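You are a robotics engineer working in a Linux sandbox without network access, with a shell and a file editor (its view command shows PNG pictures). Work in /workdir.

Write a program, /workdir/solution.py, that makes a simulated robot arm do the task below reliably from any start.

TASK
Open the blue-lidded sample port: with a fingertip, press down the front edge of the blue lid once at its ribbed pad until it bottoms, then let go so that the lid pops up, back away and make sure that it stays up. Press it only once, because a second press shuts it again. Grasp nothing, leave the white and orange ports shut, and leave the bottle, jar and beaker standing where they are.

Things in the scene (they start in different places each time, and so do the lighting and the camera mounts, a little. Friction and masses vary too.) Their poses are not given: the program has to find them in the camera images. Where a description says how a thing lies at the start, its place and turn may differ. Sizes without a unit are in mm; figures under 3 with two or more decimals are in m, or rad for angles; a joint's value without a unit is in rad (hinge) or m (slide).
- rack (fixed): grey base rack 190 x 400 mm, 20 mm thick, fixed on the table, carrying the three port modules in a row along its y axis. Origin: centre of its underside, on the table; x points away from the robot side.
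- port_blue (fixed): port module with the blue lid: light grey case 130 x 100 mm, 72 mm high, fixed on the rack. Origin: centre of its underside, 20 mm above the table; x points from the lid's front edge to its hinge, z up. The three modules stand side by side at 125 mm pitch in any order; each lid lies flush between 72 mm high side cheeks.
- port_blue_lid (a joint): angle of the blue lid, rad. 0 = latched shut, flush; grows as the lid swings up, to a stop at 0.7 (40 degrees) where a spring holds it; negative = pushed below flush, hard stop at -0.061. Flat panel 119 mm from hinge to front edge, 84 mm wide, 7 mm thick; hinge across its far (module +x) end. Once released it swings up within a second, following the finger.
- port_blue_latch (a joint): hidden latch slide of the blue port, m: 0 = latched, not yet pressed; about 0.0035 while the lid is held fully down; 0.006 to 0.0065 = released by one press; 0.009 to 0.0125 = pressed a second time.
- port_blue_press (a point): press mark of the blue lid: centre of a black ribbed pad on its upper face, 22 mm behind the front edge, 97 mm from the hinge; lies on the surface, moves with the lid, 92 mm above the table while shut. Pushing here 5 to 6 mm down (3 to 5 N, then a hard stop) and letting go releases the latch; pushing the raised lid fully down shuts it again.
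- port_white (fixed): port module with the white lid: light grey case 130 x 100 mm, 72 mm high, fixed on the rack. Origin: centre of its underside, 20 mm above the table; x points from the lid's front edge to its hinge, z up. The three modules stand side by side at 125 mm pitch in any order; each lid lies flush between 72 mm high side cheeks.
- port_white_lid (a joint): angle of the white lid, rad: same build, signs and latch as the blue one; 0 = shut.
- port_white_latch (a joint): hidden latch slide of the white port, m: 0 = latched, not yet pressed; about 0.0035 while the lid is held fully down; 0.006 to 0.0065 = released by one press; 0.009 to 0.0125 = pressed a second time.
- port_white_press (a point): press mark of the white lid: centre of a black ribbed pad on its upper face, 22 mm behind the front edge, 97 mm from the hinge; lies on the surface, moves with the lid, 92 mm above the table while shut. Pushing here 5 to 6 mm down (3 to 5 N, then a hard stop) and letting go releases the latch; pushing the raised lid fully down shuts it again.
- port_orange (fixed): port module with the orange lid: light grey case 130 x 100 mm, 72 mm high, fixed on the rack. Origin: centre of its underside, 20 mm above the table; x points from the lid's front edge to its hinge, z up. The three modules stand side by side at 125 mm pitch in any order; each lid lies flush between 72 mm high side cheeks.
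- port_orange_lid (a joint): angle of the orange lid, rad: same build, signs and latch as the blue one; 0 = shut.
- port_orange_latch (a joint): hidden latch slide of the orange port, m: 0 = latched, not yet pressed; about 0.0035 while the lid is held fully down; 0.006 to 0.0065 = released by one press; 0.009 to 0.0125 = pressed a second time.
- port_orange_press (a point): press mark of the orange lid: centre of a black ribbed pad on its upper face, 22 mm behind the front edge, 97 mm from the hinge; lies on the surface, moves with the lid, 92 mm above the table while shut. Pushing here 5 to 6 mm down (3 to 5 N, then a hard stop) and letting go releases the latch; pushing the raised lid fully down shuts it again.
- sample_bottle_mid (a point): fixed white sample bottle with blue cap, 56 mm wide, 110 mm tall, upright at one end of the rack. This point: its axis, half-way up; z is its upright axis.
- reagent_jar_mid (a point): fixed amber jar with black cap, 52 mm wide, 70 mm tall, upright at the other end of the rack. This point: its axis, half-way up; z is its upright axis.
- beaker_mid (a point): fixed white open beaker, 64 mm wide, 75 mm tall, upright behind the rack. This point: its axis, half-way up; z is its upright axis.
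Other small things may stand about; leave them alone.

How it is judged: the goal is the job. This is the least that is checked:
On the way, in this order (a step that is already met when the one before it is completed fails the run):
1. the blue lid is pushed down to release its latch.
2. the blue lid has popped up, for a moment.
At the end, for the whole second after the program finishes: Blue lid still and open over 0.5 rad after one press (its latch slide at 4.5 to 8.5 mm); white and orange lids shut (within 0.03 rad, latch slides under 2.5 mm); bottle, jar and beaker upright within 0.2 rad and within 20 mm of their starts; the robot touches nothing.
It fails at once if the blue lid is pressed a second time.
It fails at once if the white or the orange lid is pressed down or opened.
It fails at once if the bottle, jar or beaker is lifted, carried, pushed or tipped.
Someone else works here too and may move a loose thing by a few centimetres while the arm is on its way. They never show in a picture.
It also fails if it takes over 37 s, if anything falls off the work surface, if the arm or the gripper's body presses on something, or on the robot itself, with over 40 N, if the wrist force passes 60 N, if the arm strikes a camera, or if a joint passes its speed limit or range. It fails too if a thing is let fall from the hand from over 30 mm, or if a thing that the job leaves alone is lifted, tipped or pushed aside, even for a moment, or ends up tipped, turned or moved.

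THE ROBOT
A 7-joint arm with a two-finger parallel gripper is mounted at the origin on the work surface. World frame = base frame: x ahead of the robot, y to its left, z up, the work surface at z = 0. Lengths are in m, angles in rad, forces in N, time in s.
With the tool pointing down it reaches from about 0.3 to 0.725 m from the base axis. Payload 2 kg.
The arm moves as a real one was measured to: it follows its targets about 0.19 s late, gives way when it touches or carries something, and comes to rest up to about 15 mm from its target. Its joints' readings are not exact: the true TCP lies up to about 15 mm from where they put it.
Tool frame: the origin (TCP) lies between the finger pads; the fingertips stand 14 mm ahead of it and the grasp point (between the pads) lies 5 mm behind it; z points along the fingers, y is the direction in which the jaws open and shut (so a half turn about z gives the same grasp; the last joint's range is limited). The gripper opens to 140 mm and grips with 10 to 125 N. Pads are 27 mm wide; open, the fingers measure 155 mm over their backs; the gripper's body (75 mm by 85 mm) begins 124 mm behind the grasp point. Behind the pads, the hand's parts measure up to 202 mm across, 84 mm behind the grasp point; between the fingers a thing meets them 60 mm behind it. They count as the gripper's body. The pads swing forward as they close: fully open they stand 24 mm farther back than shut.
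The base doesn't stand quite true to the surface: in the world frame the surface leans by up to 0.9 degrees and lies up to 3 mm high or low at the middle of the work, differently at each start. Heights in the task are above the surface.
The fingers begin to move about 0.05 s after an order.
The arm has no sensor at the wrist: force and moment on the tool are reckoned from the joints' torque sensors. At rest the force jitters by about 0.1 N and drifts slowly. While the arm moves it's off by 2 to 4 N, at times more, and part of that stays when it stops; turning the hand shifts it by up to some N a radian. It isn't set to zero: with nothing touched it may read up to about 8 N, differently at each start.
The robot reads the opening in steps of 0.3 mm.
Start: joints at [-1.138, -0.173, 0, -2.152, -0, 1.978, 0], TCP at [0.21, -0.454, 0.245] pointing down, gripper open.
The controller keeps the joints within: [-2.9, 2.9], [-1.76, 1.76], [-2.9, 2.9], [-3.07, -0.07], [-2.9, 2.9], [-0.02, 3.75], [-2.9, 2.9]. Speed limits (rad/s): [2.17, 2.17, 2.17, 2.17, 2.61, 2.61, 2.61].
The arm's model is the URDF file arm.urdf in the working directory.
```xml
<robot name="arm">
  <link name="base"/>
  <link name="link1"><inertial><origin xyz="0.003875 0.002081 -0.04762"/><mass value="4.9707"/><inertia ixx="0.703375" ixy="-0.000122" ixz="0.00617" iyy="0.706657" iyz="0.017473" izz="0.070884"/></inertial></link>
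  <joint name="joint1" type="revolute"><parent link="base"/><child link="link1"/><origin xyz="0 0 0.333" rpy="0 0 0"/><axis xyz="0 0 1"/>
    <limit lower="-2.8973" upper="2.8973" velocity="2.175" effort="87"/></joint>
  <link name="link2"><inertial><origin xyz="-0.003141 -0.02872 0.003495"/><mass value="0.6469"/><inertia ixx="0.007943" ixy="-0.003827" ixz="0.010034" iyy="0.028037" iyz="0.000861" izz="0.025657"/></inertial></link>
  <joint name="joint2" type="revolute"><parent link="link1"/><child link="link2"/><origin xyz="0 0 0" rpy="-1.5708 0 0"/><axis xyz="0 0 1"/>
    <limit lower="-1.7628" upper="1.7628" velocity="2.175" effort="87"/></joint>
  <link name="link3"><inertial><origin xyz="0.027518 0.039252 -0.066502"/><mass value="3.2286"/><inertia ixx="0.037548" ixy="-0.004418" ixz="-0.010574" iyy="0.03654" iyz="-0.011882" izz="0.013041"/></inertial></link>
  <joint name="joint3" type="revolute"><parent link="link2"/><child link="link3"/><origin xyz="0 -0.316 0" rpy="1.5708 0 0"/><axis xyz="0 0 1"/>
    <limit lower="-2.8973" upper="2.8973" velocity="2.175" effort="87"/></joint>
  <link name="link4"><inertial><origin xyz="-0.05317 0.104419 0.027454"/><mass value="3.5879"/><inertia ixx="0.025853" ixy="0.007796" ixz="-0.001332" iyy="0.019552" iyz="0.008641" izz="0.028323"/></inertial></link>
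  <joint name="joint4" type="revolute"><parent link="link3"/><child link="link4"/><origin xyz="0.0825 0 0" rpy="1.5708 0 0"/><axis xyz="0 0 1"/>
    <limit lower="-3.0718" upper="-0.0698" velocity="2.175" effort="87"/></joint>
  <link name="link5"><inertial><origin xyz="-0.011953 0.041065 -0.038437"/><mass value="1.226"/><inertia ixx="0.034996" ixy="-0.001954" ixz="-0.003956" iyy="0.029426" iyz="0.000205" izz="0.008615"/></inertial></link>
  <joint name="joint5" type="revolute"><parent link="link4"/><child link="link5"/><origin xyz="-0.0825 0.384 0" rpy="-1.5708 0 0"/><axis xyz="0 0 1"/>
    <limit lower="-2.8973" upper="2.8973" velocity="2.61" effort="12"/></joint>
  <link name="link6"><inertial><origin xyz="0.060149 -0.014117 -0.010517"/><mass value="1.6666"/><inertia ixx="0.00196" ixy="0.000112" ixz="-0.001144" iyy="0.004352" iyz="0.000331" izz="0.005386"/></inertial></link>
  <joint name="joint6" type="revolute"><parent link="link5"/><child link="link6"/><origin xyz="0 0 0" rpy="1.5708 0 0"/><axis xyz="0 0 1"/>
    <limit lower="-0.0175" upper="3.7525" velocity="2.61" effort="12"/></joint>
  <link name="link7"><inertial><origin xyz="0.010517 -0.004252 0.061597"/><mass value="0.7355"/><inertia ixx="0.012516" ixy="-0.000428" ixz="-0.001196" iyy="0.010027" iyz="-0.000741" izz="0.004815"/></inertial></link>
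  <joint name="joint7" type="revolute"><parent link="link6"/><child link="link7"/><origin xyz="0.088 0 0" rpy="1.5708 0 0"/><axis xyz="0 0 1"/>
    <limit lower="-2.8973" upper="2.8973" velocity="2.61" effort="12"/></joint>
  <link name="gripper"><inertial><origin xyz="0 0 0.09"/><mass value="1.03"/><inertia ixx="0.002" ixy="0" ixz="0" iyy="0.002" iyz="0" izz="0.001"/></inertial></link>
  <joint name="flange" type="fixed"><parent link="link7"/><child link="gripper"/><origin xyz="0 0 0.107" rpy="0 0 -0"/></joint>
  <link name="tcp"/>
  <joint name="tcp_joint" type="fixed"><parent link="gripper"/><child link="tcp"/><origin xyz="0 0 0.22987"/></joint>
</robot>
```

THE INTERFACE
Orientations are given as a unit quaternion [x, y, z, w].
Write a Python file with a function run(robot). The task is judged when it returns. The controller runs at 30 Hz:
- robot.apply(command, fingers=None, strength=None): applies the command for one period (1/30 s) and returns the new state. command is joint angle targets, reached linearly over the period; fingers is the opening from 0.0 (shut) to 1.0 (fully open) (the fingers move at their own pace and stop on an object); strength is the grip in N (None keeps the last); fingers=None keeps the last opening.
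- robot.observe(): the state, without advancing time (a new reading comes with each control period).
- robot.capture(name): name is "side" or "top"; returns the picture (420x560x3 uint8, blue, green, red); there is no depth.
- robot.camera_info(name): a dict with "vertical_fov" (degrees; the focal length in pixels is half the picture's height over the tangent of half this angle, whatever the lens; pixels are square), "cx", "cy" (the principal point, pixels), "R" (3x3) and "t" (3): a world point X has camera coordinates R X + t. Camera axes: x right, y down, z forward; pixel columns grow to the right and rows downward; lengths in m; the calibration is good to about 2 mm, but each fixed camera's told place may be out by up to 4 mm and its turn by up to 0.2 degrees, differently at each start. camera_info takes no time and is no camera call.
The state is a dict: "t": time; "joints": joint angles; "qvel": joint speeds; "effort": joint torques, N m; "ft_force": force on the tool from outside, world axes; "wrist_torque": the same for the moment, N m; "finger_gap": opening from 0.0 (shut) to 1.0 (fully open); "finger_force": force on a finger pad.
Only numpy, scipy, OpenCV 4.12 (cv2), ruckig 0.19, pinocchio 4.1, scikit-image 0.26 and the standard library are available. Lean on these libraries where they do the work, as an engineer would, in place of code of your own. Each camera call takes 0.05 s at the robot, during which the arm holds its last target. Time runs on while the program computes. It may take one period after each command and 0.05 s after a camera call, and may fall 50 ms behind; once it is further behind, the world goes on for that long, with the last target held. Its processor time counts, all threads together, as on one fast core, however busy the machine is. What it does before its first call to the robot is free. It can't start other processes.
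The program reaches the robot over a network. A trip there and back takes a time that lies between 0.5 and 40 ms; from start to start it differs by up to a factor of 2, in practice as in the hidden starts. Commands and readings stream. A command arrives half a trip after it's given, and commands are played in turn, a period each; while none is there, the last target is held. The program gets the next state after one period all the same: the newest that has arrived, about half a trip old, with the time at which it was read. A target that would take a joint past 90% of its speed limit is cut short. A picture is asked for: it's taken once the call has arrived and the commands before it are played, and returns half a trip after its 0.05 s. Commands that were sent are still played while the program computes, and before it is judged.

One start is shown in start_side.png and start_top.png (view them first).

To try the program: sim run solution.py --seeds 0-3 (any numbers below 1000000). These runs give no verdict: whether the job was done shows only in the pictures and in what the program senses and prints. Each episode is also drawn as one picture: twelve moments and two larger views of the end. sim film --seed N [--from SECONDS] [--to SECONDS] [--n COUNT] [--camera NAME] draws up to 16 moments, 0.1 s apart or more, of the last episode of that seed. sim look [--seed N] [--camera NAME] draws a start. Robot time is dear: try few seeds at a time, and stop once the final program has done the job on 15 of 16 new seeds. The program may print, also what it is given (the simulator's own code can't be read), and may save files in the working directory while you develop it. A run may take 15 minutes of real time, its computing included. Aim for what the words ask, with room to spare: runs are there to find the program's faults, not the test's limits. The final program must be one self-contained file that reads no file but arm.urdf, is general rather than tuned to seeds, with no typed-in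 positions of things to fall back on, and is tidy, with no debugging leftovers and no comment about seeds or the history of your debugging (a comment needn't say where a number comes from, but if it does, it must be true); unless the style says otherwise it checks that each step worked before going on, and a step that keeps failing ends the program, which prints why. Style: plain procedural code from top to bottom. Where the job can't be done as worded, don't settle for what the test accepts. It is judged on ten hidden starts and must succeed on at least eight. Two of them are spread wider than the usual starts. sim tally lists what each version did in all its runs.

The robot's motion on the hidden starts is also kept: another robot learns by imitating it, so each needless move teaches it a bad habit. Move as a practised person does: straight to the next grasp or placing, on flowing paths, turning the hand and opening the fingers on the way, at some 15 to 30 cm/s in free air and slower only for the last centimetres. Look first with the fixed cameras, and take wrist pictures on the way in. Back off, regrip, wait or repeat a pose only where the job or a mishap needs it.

View /workdir/start_side.png

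View /workdir/start_top.png

```bash
cd /workdir; ls -la; sim --help; sim run --help; sim look --help; sim film --help; nproc; which python python3
```

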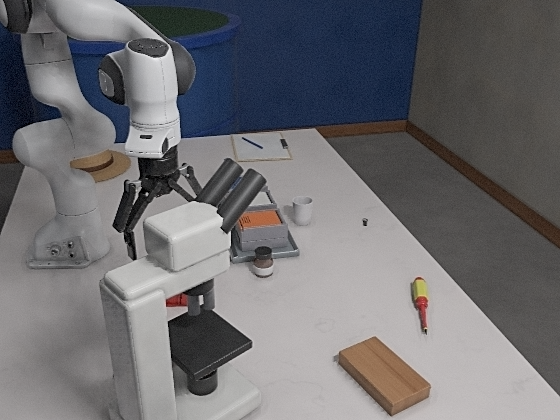

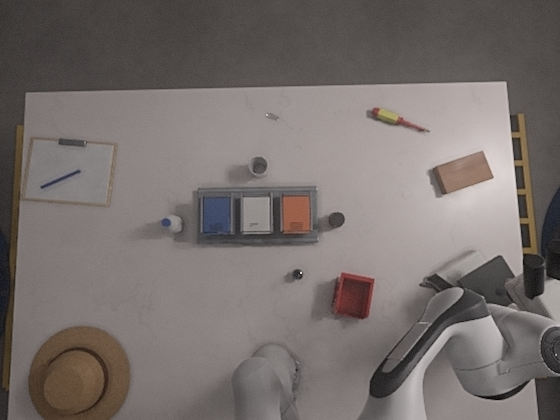

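```text
total 648
drwxr-xr-x  3 agent agent   4096 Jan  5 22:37 .
drwxr-xr-x 23 root  root    4096 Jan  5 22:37 ..
-rw-r--r--  1 agent agent   3564 Jan  1  1970 arm.urdf
drwxr-xr-x  2 agent agent   4096 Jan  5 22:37 pics
-rw-r--r--  1 agent agent 344404 Jan  1  1970 start_side.png
-rw-r--r--  1 agent agent 294927 Jan  1  1970 start_top.png
usage: sim [-h] {run,look,film,tally} ...

positional arguments:
  {run,look,film,tally}

options:
  -h, --help            show this help message and exit
usage: sim run [-h] [--seeds SEEDS] [--film] program

positional arguments:
  program

options:
  -h, --help     show this help message and exit
  --seeds SEEDS
  --film
usage: sim look [-h] [--seed SEED] [--camera CAMERA]

options:
  -h, --help       show this help message and exit
  --seed SEED
  --camera CAMERA
usage: sim film [-h] [--seed SEED] [--from START] [--to STOP] [--n N]
                [--camera CAMERA]

options:
  -h, --help       show this help message and exit
  --seed SEED
  --from START
  --to STOP
  --n N
  --camera CAMERA
4
/bin/python
/bin/python3
```

```bash
cd /workdir; for s in 0 1 2 3 4 5; do sim look --seed $s; done; ls pics; sim tally
```

```text
picture: /workdir/pics/look_1.png
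picture: /workdir/pics/look_2.png
picture: /workdir/pics/look_3.png
picture: /workdir/pics/look_4.png
picture: /workdir/pics/look_5.png
picture: /workdir/pics/look_6.png
look_1.png
look_2.png
look_3.png
look_4.png
look_5.png
look_6.png
no runs yet
```

```bash
cd /workdir; python -c "
import cv2,numpy as np
im=[cv2.imread(f'pics/look_{i}.png') for i in range(1,7)]
print(im[0].shape)
cv2.imwrite('m.png',np.vstack([np.hstack(im[i:i+2]) for i in (0,2,4)]))"
```

View /workdir/m.png

```text
(420, 560, 3)
```

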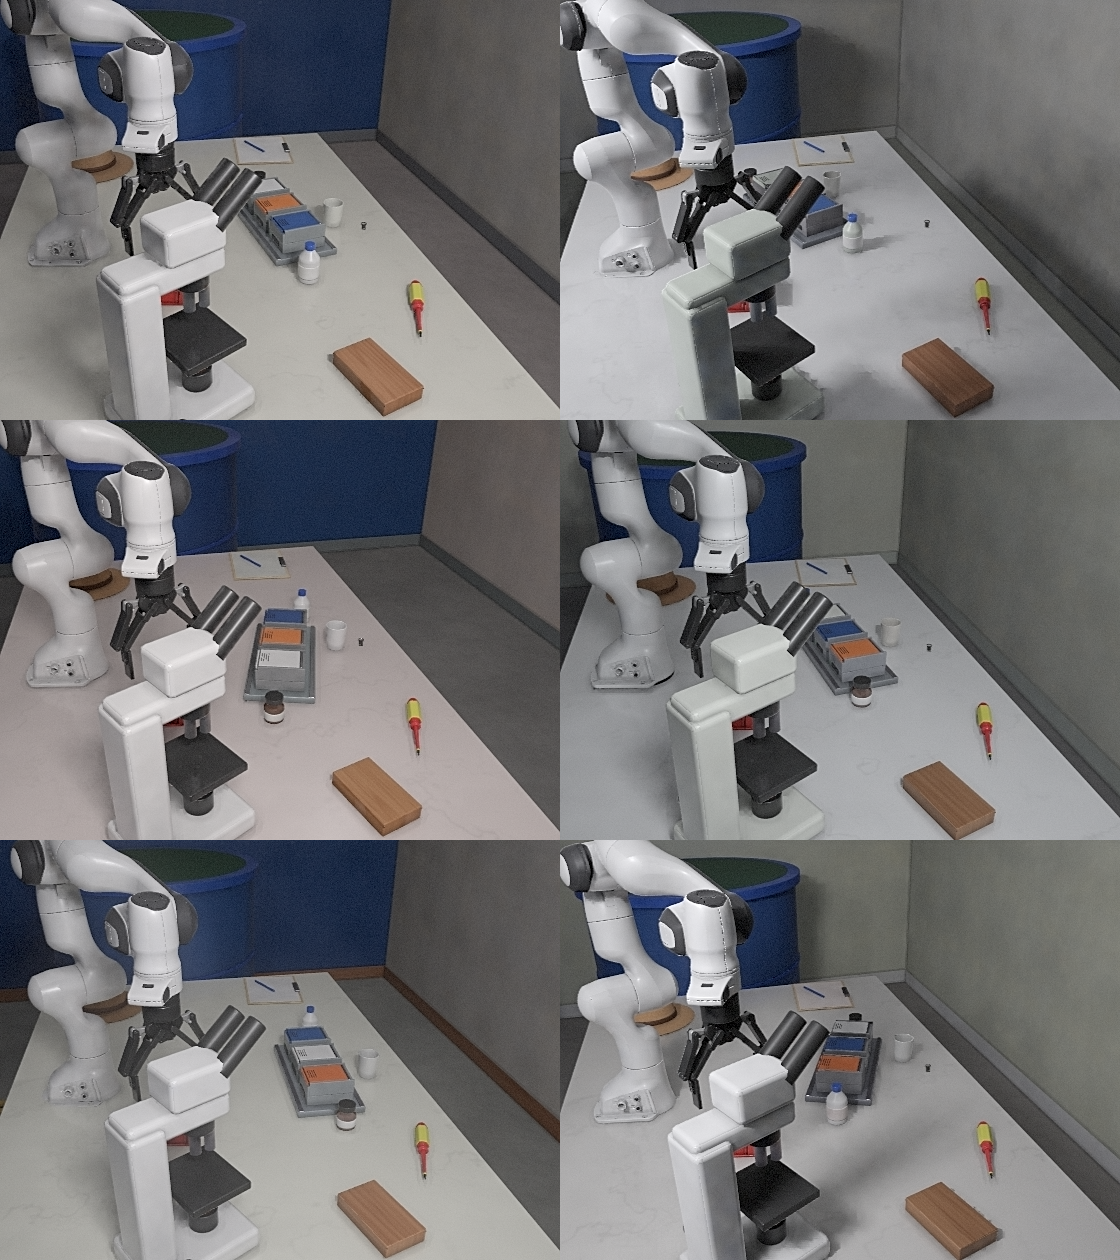

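```bash
cd /workdir; for s in $(seq 0 23); do p=$(sim look --seed $s --camera top | cut -d' ' -f2); mkdir -p dev; cp $p dev/top_$s.png; done; python -c "
import cv2,numpy as np
im=[cv2.imread(f'dev/top_{i}.png') for i in range(12)]
cv2.imwrite('m.png',np.vstack([np.hstack(im[i:i+3]) for i in (0,3,6,9)]))"
cat > dev/probe.py <<E
import numpy as np, pickle
def run(robot):
    for n in ('top','side'): print(robot.camera_info(n))
    print(robot.observe())
    pickle.dump({n:(robot.camera_info(n),robot.capture(n)) for n in ('top','side')},open('dev/probe.pkl','wb'))
E
sim run dev/probe.py --seeds 0
```

View /workdir/m.png

```text
seed 0: ran (1.45 s)
  peaks (forces smoothed over 0.04 s; joint_speed as a share of its limit): {'wrist_N': 0.04, 'joint_speed': 0.0}
  printed:
    {'vertical_fov': 60.704643512727415, 'cx': 279.02233937488586, 'cy': 209.94911106119199, 'R': array([[-0.00591298, -0.99996324, -0.00620978],
           [-0.99239678,  0.00663146, -0.12290103],
           [ 0.12293769,  0.00543585, -0.9923995 ]]), 't': array([-0.03033643,  0.52820146,  1.15997026])}
    {'vertical_fov': 40.48060651978315, 'cx': 266.3021464349513, 'cy': 212.54731313024726, 'R': array([[ 0.9770077 , -0.21307314,  0.00747001],
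           [-0.08942951, -0.44136484, -0.89286026],
           [ 0.19354154,  0.8716633 , -0.45027187]]), 't': array([-0.5204919 ,  0.10828847,  1.63510824])}
    {'t': 0.0, 'joints': array([-1.13800190e+00, -1.73620583e-01,  4.08647636e-05, -2.15116556e+00,
           -1.18977385e-07,  1.97847945e+00,  4.06295923e-06]), 'qvel': array([-0.00160031, -0.00136707, -0.00130884, -0.00091658,  0.00064156,
            0.00246455,  0.00036369]), 'effort': array([ -1.61713877, -26.6195985 ,  -1.78687993,  25.55405171,
             0.18073608,   3.03786093,   0.08981259]), 'ft_force': array([ 2.23996448,  1.93447352, -3.08901181]), 'wrist_torque': array([ 0.29011981, -0.23613302,  0.06182674]), 'finger_force': 0.0, 'finger_gap': 0.9994285714285712}
1 run
```

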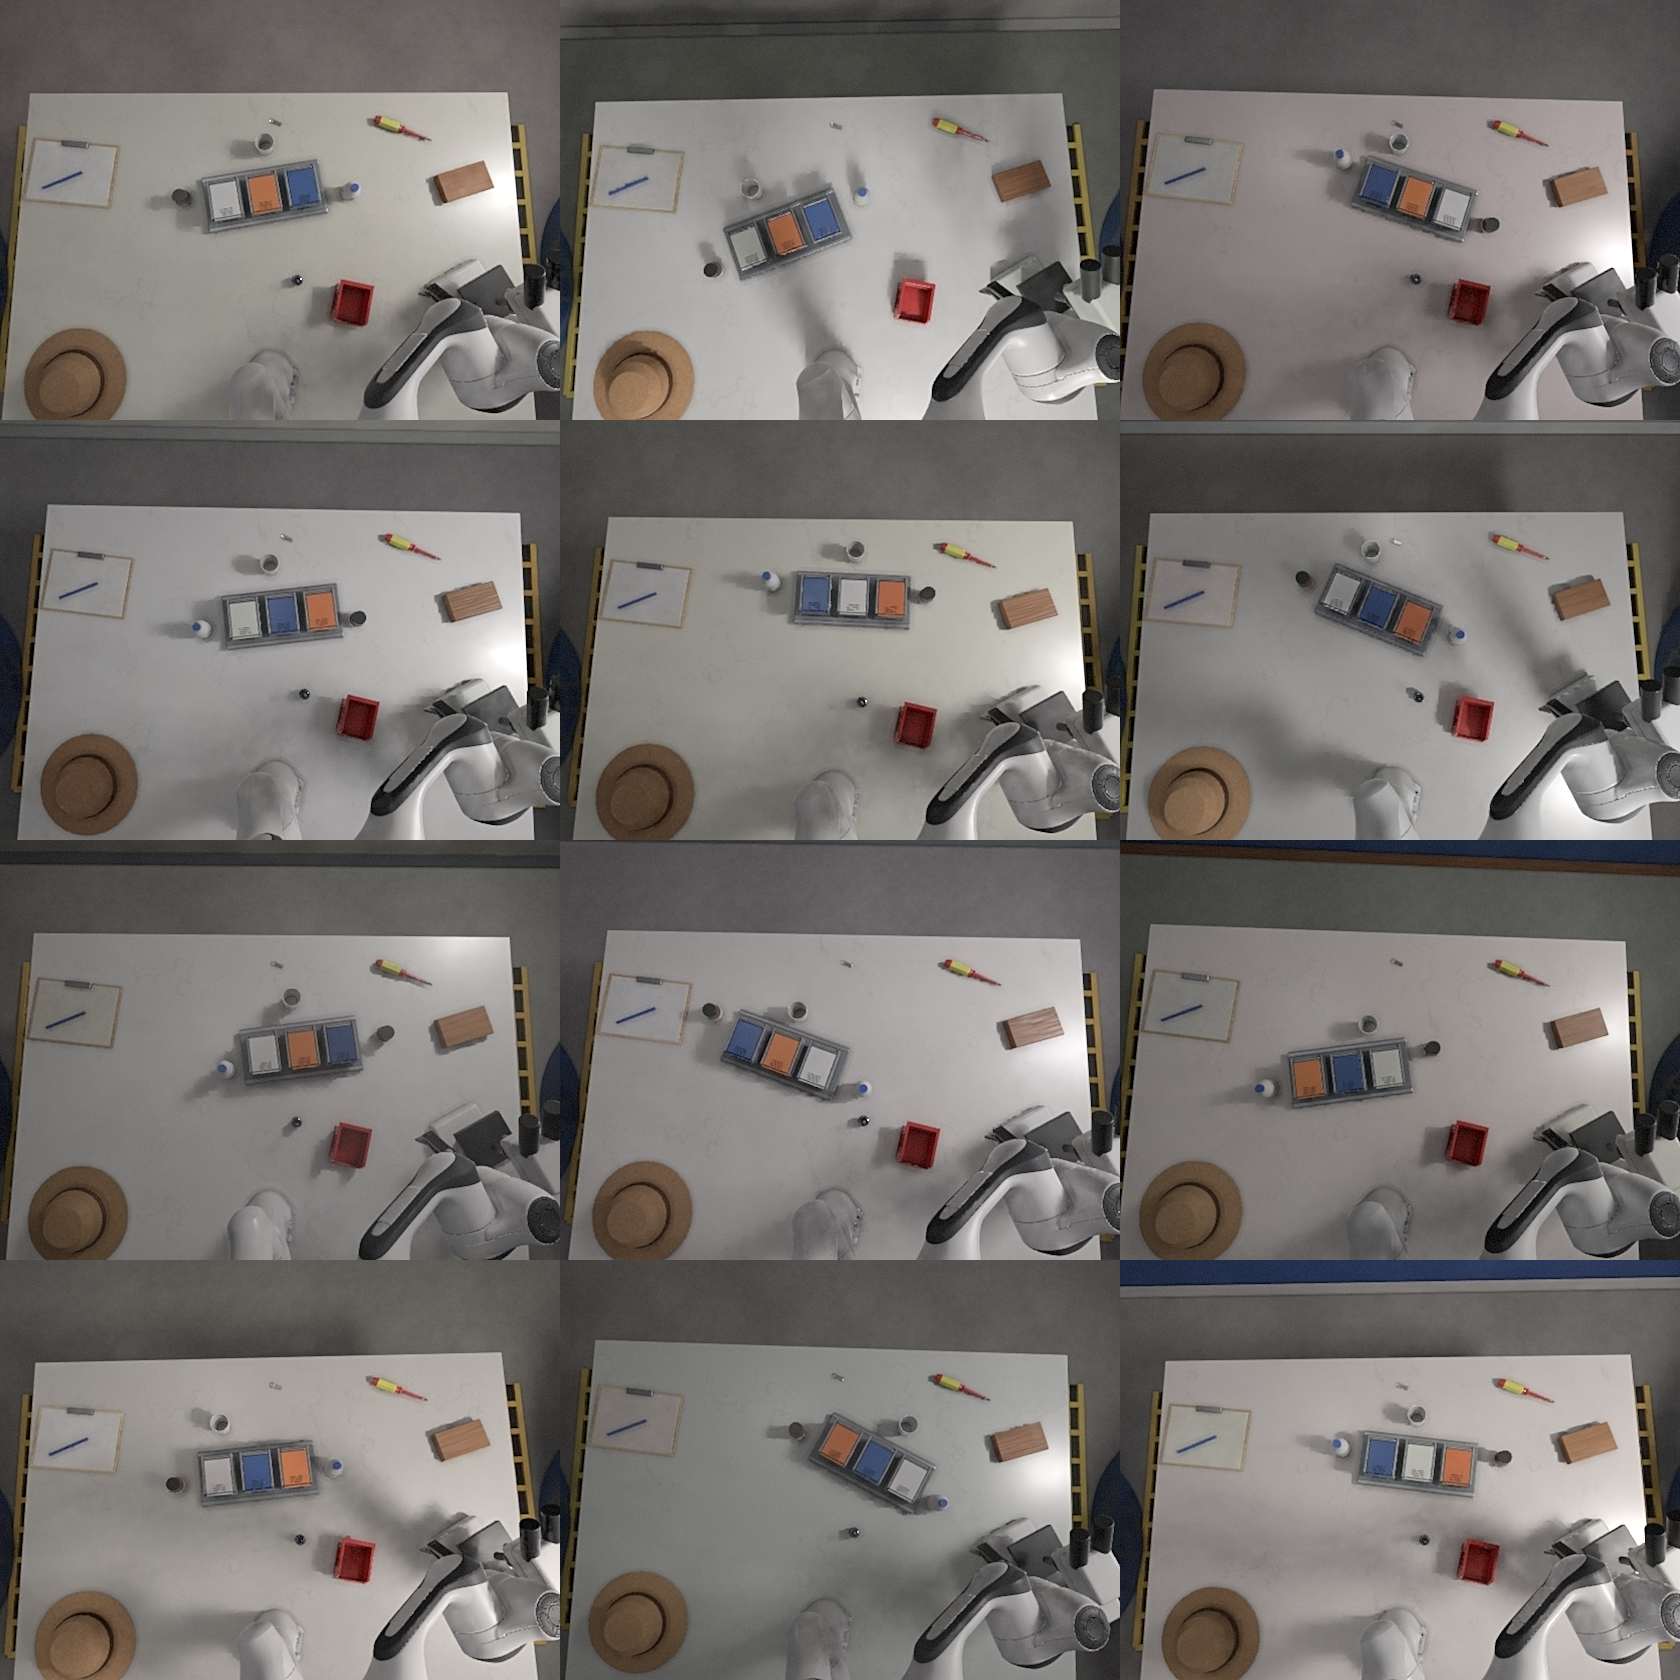

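```bash
cd /workdir; cat > dev/a.py <<E
import cv2,numpy as np,pickle
d=pickle.load(open('dev/probe.pkl','rb'))
def P(i):
    f=210/np.tan(np.radians(i['vertical_fov'])/2)
    return np.array([[f,0,i['cx']],[0,f,i['cy']],[0,0,1]])@np.c_[i['R'],i['t']]
for n in d: print(n,-d[n][0]['R'].T@d[n][0]['t'])
for a,b in [((537,268),(230,163)),((352,302),(172,298)),((354,187),(310,245)),((303,186),(292,220))]:
    X=cv2.triangulatePoints(P(d['top'][0]),P(d['side'][0]),np.float64(a),np.float64(b)); print((X[:3]/X[3]).T)
t=cv2.resize(d['top'][1][140:250,185:345],None,fx=7,fy=7,interpolation=cv2.INTER_CUBIC)
s=cv2.resize(d['side'][1][160:290,200:360],None,fx=7,fy=7,interpolation=cv2.INTER_CUBIC)
cv2.imwrite('m.png',np.vstack([t,s]))
print(np.abs(d['top'][1].astype(int)-cv2.imread('dev/top_0.png')).mean())
E
python dev/a.py
```

View /workdir/m.png

```text
top [ 0.38140199 -0.04014349  1.21588203]
side [ 0.20174741 -1.48837197  0.83681781]
[[ 0.34347736 -0.56568039  0.46414012]]
[[ 0.22662814 -0.27502542 -0.00781654]]
[[ 0.58891647 -0.27028369  0.10240864]]
[[ 0.58666871 -0.10897878  0.09361727]]
1.9566326530612246
```

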